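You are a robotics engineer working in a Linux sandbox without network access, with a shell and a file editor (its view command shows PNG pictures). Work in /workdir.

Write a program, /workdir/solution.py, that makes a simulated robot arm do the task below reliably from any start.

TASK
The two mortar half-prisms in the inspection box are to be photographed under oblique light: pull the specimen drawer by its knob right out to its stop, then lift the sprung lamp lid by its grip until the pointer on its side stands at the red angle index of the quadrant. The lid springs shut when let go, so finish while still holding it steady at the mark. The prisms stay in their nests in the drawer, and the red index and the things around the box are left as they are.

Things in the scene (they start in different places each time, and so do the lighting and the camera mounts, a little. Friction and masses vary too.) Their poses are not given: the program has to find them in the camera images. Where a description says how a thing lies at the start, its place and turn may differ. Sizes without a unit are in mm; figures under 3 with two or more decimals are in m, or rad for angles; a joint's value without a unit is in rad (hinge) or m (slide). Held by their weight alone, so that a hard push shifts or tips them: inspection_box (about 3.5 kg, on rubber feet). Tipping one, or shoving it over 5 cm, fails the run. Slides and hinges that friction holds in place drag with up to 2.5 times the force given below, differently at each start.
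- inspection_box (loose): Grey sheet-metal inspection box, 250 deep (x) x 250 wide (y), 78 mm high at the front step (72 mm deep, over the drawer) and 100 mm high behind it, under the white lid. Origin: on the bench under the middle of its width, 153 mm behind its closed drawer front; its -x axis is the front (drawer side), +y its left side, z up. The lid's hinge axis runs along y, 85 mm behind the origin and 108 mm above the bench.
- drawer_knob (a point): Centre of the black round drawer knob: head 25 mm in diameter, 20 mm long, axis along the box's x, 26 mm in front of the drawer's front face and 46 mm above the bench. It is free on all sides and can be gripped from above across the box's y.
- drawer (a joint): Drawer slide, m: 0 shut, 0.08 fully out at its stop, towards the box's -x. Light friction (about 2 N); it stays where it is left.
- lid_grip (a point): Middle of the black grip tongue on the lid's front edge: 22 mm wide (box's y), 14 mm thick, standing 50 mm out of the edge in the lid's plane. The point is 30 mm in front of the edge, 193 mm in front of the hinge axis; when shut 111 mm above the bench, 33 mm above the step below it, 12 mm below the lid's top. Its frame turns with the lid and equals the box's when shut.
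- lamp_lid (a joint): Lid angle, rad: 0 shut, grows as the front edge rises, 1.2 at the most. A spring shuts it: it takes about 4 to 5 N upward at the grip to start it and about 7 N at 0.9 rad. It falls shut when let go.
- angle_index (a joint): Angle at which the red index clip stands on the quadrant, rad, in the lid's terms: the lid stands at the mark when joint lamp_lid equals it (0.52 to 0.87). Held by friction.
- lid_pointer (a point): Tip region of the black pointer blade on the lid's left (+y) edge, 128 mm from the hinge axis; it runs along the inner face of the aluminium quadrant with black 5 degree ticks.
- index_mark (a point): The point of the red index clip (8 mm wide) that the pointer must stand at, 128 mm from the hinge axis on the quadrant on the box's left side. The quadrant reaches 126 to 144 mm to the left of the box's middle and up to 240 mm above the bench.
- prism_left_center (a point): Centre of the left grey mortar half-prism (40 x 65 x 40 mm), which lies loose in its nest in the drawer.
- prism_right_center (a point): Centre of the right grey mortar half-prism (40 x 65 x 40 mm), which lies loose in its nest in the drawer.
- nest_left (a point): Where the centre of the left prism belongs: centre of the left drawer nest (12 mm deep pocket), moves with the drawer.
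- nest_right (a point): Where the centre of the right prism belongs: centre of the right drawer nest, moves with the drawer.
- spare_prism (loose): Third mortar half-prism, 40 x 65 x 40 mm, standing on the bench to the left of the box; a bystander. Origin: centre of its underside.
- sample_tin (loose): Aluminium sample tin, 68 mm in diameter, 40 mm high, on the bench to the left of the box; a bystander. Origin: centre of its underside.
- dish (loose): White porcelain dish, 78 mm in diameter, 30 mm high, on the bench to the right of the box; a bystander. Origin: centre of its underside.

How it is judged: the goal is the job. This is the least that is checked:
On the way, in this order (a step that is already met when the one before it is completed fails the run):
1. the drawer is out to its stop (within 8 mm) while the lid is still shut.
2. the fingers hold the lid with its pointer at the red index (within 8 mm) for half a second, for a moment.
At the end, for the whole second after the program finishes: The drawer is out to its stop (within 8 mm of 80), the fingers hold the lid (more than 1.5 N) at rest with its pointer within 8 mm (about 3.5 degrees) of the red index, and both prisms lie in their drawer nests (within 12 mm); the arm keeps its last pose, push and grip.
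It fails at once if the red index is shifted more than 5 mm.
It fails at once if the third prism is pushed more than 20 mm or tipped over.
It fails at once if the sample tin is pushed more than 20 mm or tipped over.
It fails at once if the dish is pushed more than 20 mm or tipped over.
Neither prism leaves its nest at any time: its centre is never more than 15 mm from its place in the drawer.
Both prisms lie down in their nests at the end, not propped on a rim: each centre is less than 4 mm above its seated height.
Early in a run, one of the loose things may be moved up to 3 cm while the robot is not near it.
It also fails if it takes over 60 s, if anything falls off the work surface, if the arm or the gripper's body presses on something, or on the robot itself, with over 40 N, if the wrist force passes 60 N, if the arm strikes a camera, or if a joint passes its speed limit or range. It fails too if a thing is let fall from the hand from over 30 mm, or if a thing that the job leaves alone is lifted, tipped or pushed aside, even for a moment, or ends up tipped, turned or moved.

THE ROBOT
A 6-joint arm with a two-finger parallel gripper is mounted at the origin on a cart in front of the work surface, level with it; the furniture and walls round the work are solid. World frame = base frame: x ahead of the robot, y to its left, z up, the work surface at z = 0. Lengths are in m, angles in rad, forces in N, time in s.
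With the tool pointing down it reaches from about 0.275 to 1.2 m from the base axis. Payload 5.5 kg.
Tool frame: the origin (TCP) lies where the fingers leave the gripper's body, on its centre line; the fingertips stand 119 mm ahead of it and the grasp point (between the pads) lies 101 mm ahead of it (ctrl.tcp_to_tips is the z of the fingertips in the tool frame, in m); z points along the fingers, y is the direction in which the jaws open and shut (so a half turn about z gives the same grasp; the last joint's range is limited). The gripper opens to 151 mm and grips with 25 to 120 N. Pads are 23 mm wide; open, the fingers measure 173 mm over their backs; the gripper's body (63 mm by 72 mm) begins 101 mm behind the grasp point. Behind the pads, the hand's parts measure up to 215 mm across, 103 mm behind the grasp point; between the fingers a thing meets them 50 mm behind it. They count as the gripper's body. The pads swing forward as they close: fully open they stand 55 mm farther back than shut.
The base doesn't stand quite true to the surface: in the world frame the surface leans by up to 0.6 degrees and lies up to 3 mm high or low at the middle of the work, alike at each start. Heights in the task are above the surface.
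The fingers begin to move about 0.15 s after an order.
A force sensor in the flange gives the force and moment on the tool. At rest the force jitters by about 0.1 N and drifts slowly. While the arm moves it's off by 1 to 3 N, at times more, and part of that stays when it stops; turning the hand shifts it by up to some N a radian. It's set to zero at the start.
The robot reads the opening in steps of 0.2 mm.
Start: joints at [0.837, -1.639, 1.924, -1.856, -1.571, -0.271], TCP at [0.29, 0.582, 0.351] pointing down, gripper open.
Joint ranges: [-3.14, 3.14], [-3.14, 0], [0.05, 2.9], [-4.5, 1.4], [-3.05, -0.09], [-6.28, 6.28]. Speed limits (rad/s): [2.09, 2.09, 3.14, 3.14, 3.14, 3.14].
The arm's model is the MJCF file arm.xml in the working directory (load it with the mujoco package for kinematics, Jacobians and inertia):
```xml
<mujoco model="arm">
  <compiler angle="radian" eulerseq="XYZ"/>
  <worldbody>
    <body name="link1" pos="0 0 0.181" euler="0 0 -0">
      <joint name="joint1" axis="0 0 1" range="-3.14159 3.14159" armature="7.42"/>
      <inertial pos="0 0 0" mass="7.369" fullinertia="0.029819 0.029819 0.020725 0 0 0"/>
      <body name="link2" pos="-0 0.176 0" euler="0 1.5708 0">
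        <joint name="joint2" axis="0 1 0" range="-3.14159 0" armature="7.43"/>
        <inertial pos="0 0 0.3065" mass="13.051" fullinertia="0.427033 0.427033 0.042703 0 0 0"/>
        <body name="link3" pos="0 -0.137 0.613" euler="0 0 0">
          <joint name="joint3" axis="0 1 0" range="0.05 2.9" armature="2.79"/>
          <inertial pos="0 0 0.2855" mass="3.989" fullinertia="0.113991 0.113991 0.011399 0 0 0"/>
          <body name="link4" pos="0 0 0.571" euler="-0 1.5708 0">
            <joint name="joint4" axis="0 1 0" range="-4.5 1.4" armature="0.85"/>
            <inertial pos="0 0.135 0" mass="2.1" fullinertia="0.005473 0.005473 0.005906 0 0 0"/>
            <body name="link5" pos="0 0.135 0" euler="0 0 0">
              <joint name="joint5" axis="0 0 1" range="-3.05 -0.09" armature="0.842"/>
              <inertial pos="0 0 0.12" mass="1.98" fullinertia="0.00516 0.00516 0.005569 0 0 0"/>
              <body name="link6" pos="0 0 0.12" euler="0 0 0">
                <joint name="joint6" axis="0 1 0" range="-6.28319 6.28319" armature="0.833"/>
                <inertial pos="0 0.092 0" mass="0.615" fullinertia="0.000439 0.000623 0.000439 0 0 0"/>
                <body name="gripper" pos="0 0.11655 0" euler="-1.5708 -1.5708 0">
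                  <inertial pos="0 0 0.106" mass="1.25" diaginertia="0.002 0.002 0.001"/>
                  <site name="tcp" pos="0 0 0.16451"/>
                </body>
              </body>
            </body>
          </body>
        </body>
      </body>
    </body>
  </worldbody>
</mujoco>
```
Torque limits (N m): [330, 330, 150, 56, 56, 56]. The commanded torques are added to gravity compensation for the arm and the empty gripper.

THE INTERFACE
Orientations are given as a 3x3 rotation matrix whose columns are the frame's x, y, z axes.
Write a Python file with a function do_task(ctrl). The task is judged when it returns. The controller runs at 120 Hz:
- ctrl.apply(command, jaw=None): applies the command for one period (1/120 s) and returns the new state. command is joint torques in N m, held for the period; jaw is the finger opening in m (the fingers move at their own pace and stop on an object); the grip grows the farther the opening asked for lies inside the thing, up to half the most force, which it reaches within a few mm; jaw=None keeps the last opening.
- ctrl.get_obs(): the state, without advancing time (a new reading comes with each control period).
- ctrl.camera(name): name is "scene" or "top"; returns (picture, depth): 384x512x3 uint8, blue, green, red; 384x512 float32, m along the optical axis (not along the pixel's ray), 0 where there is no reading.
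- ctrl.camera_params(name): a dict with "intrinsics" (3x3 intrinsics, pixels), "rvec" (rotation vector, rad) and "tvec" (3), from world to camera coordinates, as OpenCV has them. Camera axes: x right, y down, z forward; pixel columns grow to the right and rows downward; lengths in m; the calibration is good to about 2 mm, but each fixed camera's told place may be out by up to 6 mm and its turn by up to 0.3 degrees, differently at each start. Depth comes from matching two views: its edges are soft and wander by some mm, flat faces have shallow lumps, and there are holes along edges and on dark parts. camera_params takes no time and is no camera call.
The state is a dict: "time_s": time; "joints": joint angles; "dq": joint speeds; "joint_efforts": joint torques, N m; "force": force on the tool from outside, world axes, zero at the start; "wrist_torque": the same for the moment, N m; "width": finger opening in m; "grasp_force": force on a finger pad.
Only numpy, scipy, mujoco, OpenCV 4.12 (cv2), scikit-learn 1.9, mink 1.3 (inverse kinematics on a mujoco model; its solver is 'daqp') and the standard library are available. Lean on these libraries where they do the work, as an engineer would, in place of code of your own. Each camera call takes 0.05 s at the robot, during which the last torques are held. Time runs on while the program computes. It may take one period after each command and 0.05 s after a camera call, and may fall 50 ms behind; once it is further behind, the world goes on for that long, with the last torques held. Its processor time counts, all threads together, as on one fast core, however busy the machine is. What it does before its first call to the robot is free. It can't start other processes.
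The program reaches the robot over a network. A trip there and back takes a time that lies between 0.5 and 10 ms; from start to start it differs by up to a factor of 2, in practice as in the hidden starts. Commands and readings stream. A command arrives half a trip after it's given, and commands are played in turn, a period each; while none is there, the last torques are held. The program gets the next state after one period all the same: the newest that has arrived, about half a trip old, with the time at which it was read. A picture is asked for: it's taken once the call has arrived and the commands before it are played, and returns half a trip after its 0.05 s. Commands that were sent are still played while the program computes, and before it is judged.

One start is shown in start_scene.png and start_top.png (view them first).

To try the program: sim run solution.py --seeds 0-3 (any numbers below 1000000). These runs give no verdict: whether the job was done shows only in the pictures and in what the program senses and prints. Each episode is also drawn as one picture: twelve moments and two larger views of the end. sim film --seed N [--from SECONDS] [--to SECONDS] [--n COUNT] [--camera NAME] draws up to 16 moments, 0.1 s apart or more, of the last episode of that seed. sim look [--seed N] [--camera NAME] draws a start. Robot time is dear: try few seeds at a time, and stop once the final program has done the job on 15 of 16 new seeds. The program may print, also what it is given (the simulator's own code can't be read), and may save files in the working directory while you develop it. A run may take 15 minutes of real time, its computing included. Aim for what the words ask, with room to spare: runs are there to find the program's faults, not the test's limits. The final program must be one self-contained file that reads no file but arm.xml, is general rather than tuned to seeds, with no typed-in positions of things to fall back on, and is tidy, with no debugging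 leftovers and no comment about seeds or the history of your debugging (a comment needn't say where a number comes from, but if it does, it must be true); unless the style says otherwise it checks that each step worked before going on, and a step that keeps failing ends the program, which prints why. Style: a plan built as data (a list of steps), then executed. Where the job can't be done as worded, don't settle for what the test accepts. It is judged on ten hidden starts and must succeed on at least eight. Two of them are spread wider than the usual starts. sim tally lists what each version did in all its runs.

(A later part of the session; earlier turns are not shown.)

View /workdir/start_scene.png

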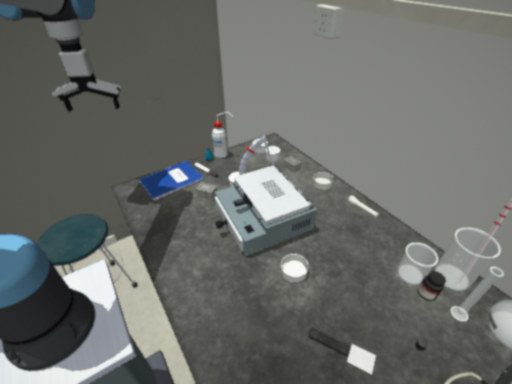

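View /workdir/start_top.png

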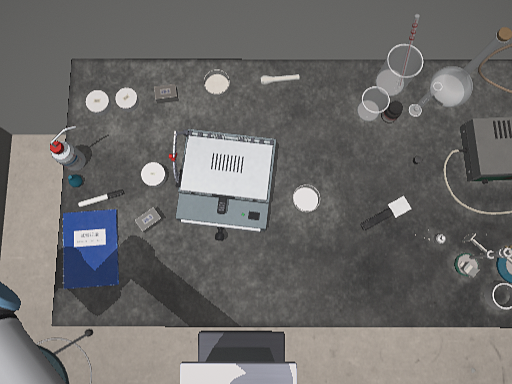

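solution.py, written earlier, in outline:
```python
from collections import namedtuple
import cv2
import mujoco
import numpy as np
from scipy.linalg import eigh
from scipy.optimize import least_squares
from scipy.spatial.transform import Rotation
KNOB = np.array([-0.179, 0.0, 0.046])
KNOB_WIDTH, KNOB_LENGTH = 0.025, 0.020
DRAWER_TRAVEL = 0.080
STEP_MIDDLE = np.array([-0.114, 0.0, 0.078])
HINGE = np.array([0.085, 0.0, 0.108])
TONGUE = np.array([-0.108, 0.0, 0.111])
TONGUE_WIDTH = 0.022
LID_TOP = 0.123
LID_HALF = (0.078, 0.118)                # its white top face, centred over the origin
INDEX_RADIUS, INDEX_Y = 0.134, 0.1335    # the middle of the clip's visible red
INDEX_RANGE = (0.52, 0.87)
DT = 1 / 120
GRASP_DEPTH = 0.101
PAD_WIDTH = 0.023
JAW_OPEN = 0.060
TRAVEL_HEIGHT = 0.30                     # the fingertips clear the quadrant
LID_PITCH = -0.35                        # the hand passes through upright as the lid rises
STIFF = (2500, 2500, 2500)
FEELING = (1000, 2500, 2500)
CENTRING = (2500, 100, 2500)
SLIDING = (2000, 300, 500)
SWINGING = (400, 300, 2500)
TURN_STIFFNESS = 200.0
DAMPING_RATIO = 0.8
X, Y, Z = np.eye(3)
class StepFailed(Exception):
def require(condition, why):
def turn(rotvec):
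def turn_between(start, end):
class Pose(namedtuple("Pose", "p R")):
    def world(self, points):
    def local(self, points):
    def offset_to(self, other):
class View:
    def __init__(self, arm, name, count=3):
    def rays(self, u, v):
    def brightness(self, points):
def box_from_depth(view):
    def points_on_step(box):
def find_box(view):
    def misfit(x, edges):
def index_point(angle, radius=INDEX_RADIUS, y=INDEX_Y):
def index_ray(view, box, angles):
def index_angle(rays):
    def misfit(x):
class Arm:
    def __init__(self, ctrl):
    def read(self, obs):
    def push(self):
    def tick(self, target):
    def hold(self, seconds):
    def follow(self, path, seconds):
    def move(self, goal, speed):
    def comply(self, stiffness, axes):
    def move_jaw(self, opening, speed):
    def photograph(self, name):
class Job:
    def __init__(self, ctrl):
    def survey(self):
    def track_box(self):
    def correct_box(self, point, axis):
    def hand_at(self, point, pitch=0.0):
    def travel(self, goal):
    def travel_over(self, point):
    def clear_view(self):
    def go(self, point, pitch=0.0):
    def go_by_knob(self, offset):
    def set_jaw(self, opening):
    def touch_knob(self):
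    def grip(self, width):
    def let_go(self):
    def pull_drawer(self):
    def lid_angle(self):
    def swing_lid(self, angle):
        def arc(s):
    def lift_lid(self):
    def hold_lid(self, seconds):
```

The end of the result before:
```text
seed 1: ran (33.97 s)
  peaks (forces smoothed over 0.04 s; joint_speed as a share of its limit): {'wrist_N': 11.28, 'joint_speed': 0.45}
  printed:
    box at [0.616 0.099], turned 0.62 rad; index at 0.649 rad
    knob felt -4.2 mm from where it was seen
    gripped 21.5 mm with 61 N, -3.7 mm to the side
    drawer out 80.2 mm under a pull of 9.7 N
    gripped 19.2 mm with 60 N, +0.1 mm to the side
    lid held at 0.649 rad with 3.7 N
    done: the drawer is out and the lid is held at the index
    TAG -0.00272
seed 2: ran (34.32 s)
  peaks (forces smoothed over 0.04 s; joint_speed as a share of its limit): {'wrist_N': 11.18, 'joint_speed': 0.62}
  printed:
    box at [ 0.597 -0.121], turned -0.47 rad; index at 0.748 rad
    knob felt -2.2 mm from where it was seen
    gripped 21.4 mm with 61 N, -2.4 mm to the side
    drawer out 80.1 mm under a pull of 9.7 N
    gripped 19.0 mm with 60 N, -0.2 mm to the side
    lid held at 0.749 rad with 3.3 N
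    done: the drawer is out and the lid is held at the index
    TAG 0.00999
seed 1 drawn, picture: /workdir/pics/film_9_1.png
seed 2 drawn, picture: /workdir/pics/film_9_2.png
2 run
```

View /workdir/pics/film_9_1.png

```bash
cd /workdir; cat > an.py <<'E'
import sys,pickle,numpy as np,cv2
from solution import *
np.set_printoptions(precision=3,suppress=True,linewidth=200)
class Fake:
    def __init__(s,d,f): s.ctrl=s;s.d=d;s.f=list(f)
    def camera_params(s,n): return s.d['P'][n]
    def photograph(s,n): return s.f.pop(0)[1]
rows=[]
for s in sys.argv[1:]:
    d=pickle.load(open(f'data/run{s}.pkl','rb'));r=[]
    for n,a,b in(('top',d['views'][:3],d['views'][-6:-3]),('scene',d['views'][3:6],d['views'][-3:])):
        V0=View(Fake(d,a),n);V=View(Fake(d,b),n);box=find_box(V0);R=turn(Y*d['index'])
        Q=(box.local(V.points)-HINGE)@R
        m=(Q[:,0]<-.03)&(Q[:,0]>-.15)&(abs(Q[:,1])<.105)&(abs(Q[:,2]-.01)<.025)
        if m.sum()>30:
            c=least_squares(lambda c:c[0]*(-Q[m,0]-.09)+c[1]-Q[m,2],[0,.01],loss='cauchy',f_scale=.002).x
            print(s,n,m.sum(),'slope,height',c,'angle by height',np.median((Q[m,2]-.015)/-Q[m,0]).round(3))
        def pr(P): c=V.camera.local(box.world(P))@V.K.T;return c[:2]/c[2]
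        c=pr(np.array([-.03,.05,.13])).astype(int)
        r.append(cv2.resize(V.picture[c[1]-70:c[1]+70,c[0]-70:c[0]+70],(490,490),interpolation=cv2.INTER_CUBIC))
        c=pr(index_point(d['index'])).astype(int)
        r.append(cv2.resize(V.picture[c[1]-20:c[1]+20,c[0]-20:c[0]+20],(490,490),interpolation=cv2.INTER_CUBIC))
    rows.append(np.hstack(r))
cv2.imwrite('pics/a.png',np.vstack(rows).clip(0,255).astype(np.uint8))
E
python3 an.py 1 2; python3 -c "
import numpy as np,pickle;np.set_printoptions(precision=3,suppress=True,linewidth=220)
L=pickle.load(open('data/run1.pkl','rb'))['log']
for l in L[::36]:print(l[:12])
print(L[:,12:].min(0),L[:,12:].max(0));g=np.diff(L[:,0]);print(np.c_[L[:-1,0],g][g>.02].T)"; sim film --seed 1 --camera x
```

View /workdir/pics/a.png

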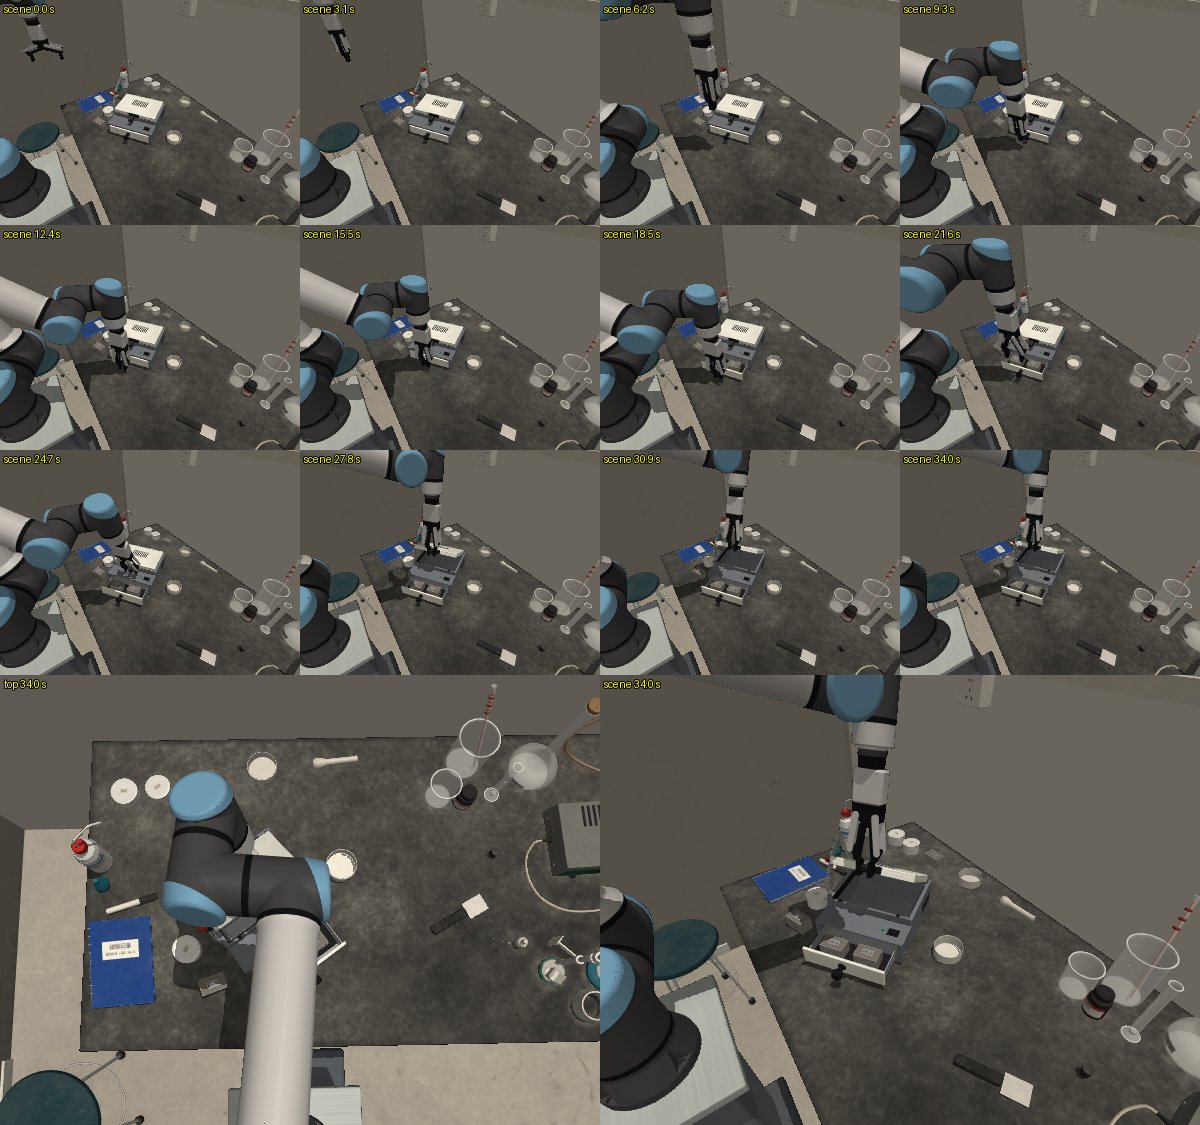

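```text
1 top 140 slope,height [0.037 0.017] angle by height 0.015
1 scene 37 slope,height [-0.046  0.015] angle by height -0.017
2 top 807 slope,height [-0.006  0.015] angle by height 0.002
2 scene 1294 slope,height [-0.018  0.015] angle by height -0.005
[ 0.008  0.29   0.581  0.249  0.001  0.007 -0.006  0.183  0.052 -0.184  0.151  0.   ]
[ 0.308  0.29   0.581  0.249 -0.005 -0.016 -0.12   0.029  0.299 -0.265  0.134  0.   ]
[ 0.608  0.29   0.581  0.249  0.038 -0.014  0.01  -0.038  0.225 -0.758  0.085  0.   ]
[ 0.908  0.29   0.581  0.249 -0.066 -0.011 -0.015  0.108  0.295 -0.326  0.04   0.   ]
[ 1.208  0.29   0.581  0.249 -0.086 -0.06  -0.029  0.177  0.073 -0.345  0.     0.   ]
[ 1.558  0.29   0.581  0.249  0.06   0.207  0.269 -0.382 -0.047  0.253  0.     0.   ]
[ 2.125  0.29   0.581  0.249  0.12   0.039 -0.128  0.101 -0.079  0.085  0.     0.   ]
[ 2.425  0.29   0.581  0.258 -0.12  -0.017 -0.3    0.149 -0.194 -1.675 -0.     0.   ]
[ 2.725  0.29   0.581  0.297 -0.001 -0.016  0.631  0.12  -0.446  1.04   0.     0.   ]
[ 3.025  0.29   0.581  0.3    0.096  0.079  0.515  0.104  0.121 -0.191  0.     0.   ]
[ 3.325  0.292  0.572  0.3    0.132  0.062  0.007 -0.502  1.363 -0.174  0.     0.   ]
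[ 3.625  0.3    0.534  0.3    0.112 -0.785 -0.037  0.071  0.677 -1.277  0.     0.   ]
[ 3.925  0.315  0.463  0.3    0.396 -2.644 -0.203 -1.818  0.648 -1.566 -0.     0.   ]
[ 4.225  0.336  0.365  0.3    0.593 -5.288 -0.28  -0.526 -0.526 -0.726 -0.     0.   ]
[ 4.525  0.36   0.253  0.3    0.366 -8.379 -0.19   0.542  0.334  0.528  0.     0.   ]
[  4.825   0.383   0.144   0.3    -0.69  -11.053  -0.198  -1.848  -0.21   -0.432   0.      0.   ]
[  5.125   0.403   0.054   0.3    -2.324 -11.708   0.067  -1.914  -1.838   0.673   0.      0.   ]
[ 5.425  0.416 -0.006  0.3   -3.059 -9.873  0.267 -2.849 -1.779 -0.899  0.     0.   ]
[ 5.725  0.421 -0.034  0.3   -2.78  -6.505  0.125 -3.093 -1.266 -0.013  0.     0.   ]
[ 6.025  0.422 -0.039  0.3   -1.858 -3.334 -0.025 -3.446 -0.906 -0.357  0.     0.   ]
[ 6.325  0.421 -0.039  0.295 -0.91  -1.299  0.123 -3.389 -0.988  0.491  0.     0.   ]
[ 6.625  0.421 -0.04   0.259 -0.313 -0.428 -0.029 -2.47  -0.964  0.707  0.     0.   ]
[ 6.925  0.421 -0.04   0.206  0.159 -0.185 -1.017 -3.897 -0.617 -0.459  0.     0.   ]
[ 7.225  0.421 -0.04   0.171  0.336 -0.035 -1.397 -3.081 -1.735 -0.897  0.     0.   ]
[ 7.525  0.421 -0.04   0.166  0.238  0.018 -0.563 -3.423 -1.171  0.18   0.     0.   ]
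[ 7.983  0.421 -0.04   0.166 -0.018  0.108  0.09  -3.113 -1.552  0.454  0.     0.   ]
[ 8.283  0.423 -0.039  0.159  0.064 -0.004  0.113 -3.99  -1.112  1.44  -0.     0.   ]
[ 8.583  0.432 -0.032  0.123  0.809  0.229 -0.589 -3.054 -0.525 -0.789 -0.     0.   ]
[ 8.883  0.437 -0.029  0.106  1.368  0.505 -1.63  -3.336 -1.122  0.246 -0.     0.   ]
[ 9.183  0.437 -0.029  0.102  1.181  0.376 -0.387 -2.726 -1.189  1.449 -0.     0.   ]
[ 9.483  0.437 -0.028  0.068  1.061  0.135 -0.669 -3.091 -0.784 -0.339 -0.     0.   ]
[ 9.783  0.437 -0.028  0.047  1.139 -0.03  -1.913 -2.994 -1.333  0.01   0.     0.   ]
[10.083  0.438 -0.027  0.046  0.138  0.056  0.247 -3.002  0.53   0.473 -0.     0.   ]
[10.383  0.442 -0.025  0.046  0.275  0.046  0.004 -3.249  0.469  0.179 -0.     0.   ]
[10.683  0.445 -0.023  0.046  0.405 -0.01  -0.108 -3.762  0.677  0.025  0.     0.   ]
[10.983  0.448 -0.02   0.046  0.511  0.009 -0.123 -3.335  0.675  0.094 -0.     0.   ]
[ 11.283   0.449  -0.02    0.047   4.087   0.064  -0.263 -12.106   1.127   1.915  -0.      4.5  ]
[11.583  0.449 -0.02   0.047  4.161 -0.039 -0.23  -7.105  0.123 -0.154 -0.     2.101]
[11.883  0.445 -0.023  0.046  0.072 -0.037 -0.082 -3.323  0.906  0.053  0.     0.   ]
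[12.183  0.444 -0.023  0.046 -0.085 -0.016 -0.045 -3.065  0.387 -0.032  0.     0.   ]
[12.483  0.444 -0.023  0.046 -0.083  0.033  0.028 -3.251  0.626  0.311  0.028  0.   ]
[12.783  0.444 -0.023  0.046 -0.055  0.027  0.008 -2.991  0.845  0.358  0.06   0.   ]
[13.083  0.446 -0.022  0.046 -0.022 -0.001 -0.081 -3.938  1.295  0.129  0.06   0.   ]
[13.383  0.464 -0.009  0.046  0.881  0.097 -0.241 -2.373  1.164 -0.114  0.06   0.   ]
[13.683  0.466 -0.008  0.046  0.345  0.004  0.015 -3.055  0.72  -0.066  0.06   0.   ]
[13.983  0.466 -0.008  0.046  0.52   0.008 -0.122 -3.05   1.1    0.206  0.054  0.   ]
[14.283  0.466 -0.008  0.046  0.272  0.005 -0.09  -2.973  1.131  0.195  0.043  0.   ]
[14.583  0.466 -0.008  0.046  0.067  0.003 -0.002 -3.538  0.985 -0.1    0.033  0.285]
[14.883  0.468 -0.011  0.047  0.069  0.366 -2.14  -5.185  3.411  9.633  0.023 32.404]
[15.183  0.468 -0.011  0.047  0.08   0.362 -3.364 -3.527  0.89   2.786  0.022 60.739]
[15.483  0.468 -0.011  0.047 -0.241 -0.    -0.033 -2.331  0.783 -0.341  0.022 60.496]
[15.783  0.467 -0.012  0.047 -3.09   0.001 -0.017  0.94   1.112 -0.519  0.022 60.558]
[16.083  0.461 -0.016  0.047 -4.077  0.005  0.004  1.126  0.364 -0.127  0.022 60.552]
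[16.383  0.451 -0.023  0.047 -5.063  0.012  0.042  1.895  0.549  0.368  0.022 60.581]
[16.683  0.438 -0.032  0.047 -5.84   0.018  0.092  1.607  0.668  0.868  0.022 60.595]
[16.983  0.425 -0.042  0.047 -6.378  0.027  0.143  1.046  0.943  1.138  0.022 60.594]
[17.283  0.414 -0.05   0.047 -6.637  0.035  0.184  1.765  0.508  0.475  0.022 60.593]
[17.583  0.407 -0.055  0.047 -6.497  0.04   0.212  1.642  0.836  0.242  0.022 60.581]
[17.883  0.403 -0.057  0.047 -6.004  0.041  0.221  1.693  0.991  0.494  0.022 60.544]
[18.183  0.403 -0.057  0.047 -5.843  0.041  0.223  2.386  1.117  0.278  0.022 60.53 ]
[18.483  0.403 -0.058  0.047 -5.937  0.039  0.222  3.731  0.682 -0.321  0.022 60.479]
[18.783  0.403 -0.058  0.047 -9.468  0.043  0.236  8.139  0.866 -0.127  0.022 60.496]
[19.083  0.403 -0.057  0.047 -0.362 -0.036 -0.072 -1.976  0.674  0.228  0.022 60.548]
[19.383  0.403 -0.057  0.047 -0.389 -0.186  0.069 -0.051 -1.753 -7.483  0.023 38.133]
[19.683  0.403 -0.058  0.047 -0.187  0.134  0.514 -3.512  0.675 -0.116  0.06   0.   ]
[19.983  0.403 -0.058  0.047 -0.166  0.054  0.116 -3.436  0.894 -0.355  0.06   0.   ]
[20.283  0.403 -0.058  0.068 -0.266  0.36   0.148 -3.246  1.335 -0.93   0.06   0.   ]
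[20.583  0.404 -0.057  0.118 -0.666  0.844  1.299 -4.35   0.283 -0.265  0.06   0.   ]
[20.883  0.404 -0.057  0.162 -1.001  1.088  1.84  -4.339  0.384  0.159  0.06   0.   ]
[21.183  0.404 -0.057  0.175 -0.78   0.577  1.18  -3.302  0.303 -0.448  0.06   0.   ]
[21.642  0.404 -0.057  0.176 -0.511 -0.059 -0.066 -2.636  0.76  -0.072  0.06   0.   ]
[21.942  0.404 -0.056  0.176 -0.227  0.046 -0.048 -3.72   0.402 -0.156  0.06   0.   ]
[22.242  0.423 -0.043  0.174 -0.181 -0.026 -0.129 -3.116  0.543  0.072  0.06   0.   ]
[22.542  0.464 -0.014  0.171  0.429 -0.221 -0.525 -4.047  0.781 -0.472  0.06   0.   ]
[22.842  0.502  0.013  0.167  0.877 -0.399 -0.854 -4.121  1.314 -0.871  0.06   0.   ]
[23.142  0.514  0.022  0.166  0.801 -0.293 -0.897 -4.833  1.099 -1.016  0.06   0.   ]
[23.442  0.515  0.022  0.163  0.385 -0.134 -0.235 -5.197  0.795 -0.655  0.06   0.   ]
[23.742  0.521  0.027  0.133  0.801 -0.301 -0.375 -5.417  0.496 -1.585  0.06   0.   ]
[24.042  0.526  0.03   0.112  1.77  -0.507 -1.817 -4.5    1.043 -1.734  0.06   0.   ]
[24.342  0.526  0.03   0.111  0.319  0.016  0.327 -4.897  0.765 -1.105  0.06   0.   ]
[24.642  0.526  0.03   0.111  0.222  0.023  0.012 -4.841  0.869 -1.653  0.051  0.   ]
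[24.942  0.526  0.03   0.111  0.096  0.021 -0.03  -4.792  0.895 -1.285  0.04   0.   ]
[25.242  0.526  0.03   0.111  0.024  0.016  0.002 -4.746  0.717 -1.287  0.03   0.   ]
[25.542  0.526  0.03   0.112  0.269  0.018 -0.251 -7.595  1.754  1.54   0.02  41.932]
[25.842  0.526  0.03   0.112  0.485  0.016 -1.069 -5.155  0.85  -0.18   0.019 60.14 ]
[26.142  0.526  0.03   0.112  0.006 -0.005 -0.082 -3.759 -0.288 -3.721  0.019 60.162]
[26.442  0.526  0.03   0.115  0.019  0.007  3.4   -5.229  1.385 -5.505  0.019 60.408]
[26.742  0.526  0.031  0.128  0.096  0.009  3.848 -3.414  0.805 -5.458  0.019 60.301]
[27.042  0.529  0.032  0.149  0.233  0.017  4.769 -0.75   1.918 -4.845  0.019 60.372]
[27.342  0.534  0.036  0.174  0.41   0.022  6.061  0.81   1.22  -5.492  0.019 60.401]
[27.642  0.542  0.042  0.197  0.6    0.02   6.985  1.574  0.803 -5.599  0.019 60.448]
[27.942  0.55   0.048  0.215  0.761  0.016  7.1    0.028  1.06  -4.417  0.019 60.506]
[28.242  0.555  0.051  0.225  0.86   0.009  6.319 -0.318  0.34  -4.225  0.019 60.551]
[28.542  0.557  0.053  0.228  0.884  0.008  5.333 -2.104  0.048 -4.56   0.019 60.626]
[28.842  0.557  0.053  0.228  0.883  0.01   4.298 -2.465  0.43  -4.382  0.019 60.657]
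[29.142  0.558  0.053  0.228  0.884  0.011  3.889 -2.42   0.747 -4.572  0.019 60.669]
[29.442  0.558  0.053  0.229  0.892  0.009  3.788 -2.15   0.687 -4.338  0.019 60.669]
[29.742  0.558  0.053  0.229  0.892  0.01   3.767 -2.262  0.887 -4.353  0.019 60.678]
[30.042  0.558  0.053  0.229  0.892  0.011  3.668 -2.239  0.635 -4.019  0.019 60.686]
[30.342  0.558  0.053  0.229  0.89   0.012  3.644 -2.303  1.28  -4.26   0.019 60.669]
[30.642  0.558  0.053  0.229  0.891  0.012  3.754 -2.655  0.86  -4.18   0.019 60.672]
[30.942  0.558  0.053  0.229  0.891  0.011  3.694 -2.061  1.101 -4.439  0.019 60.677]
[31.242  0.558  0.053  0.229  0.892  0.011  3.703 -2.435  0.774 -4.369  0.019 60.676]
[31.542  0.558  0.053  0.229  0.889  0.011  3.698 -2.288  0.863 -4.173  0.019 60.673]
[31.892  0.558  0.053  0.229  0.891  0.009  3.618 -2.255  0.78  -4.196  0.019 60.667]
[32.458  0.558  0.053  0.229  0.892  0.01   3.508 -2.534  1.263 -4.321  0.019 60.674]
[-0.587 -2.122  1.853 -2.272 -1.764 -1.207] [ 0.837 -1.61   2.546 -1.609 -1.247 -0.271]
[[ 1.467  1.567  1.675  1.775  1.875  1.983  7.6    7.7    7.8   21.358 21.458 21.558 31.808 31.908 32.008 32.117 32.217 32.317]
 [ 0.058  0.067  0.058  0.058  0.067  0.058  0.058  0.058  0.067  0.058  0.058  0.067  0.058  0.058  0.067  0.058  0.058  0.067]]
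refused: cameras: scene, top
```

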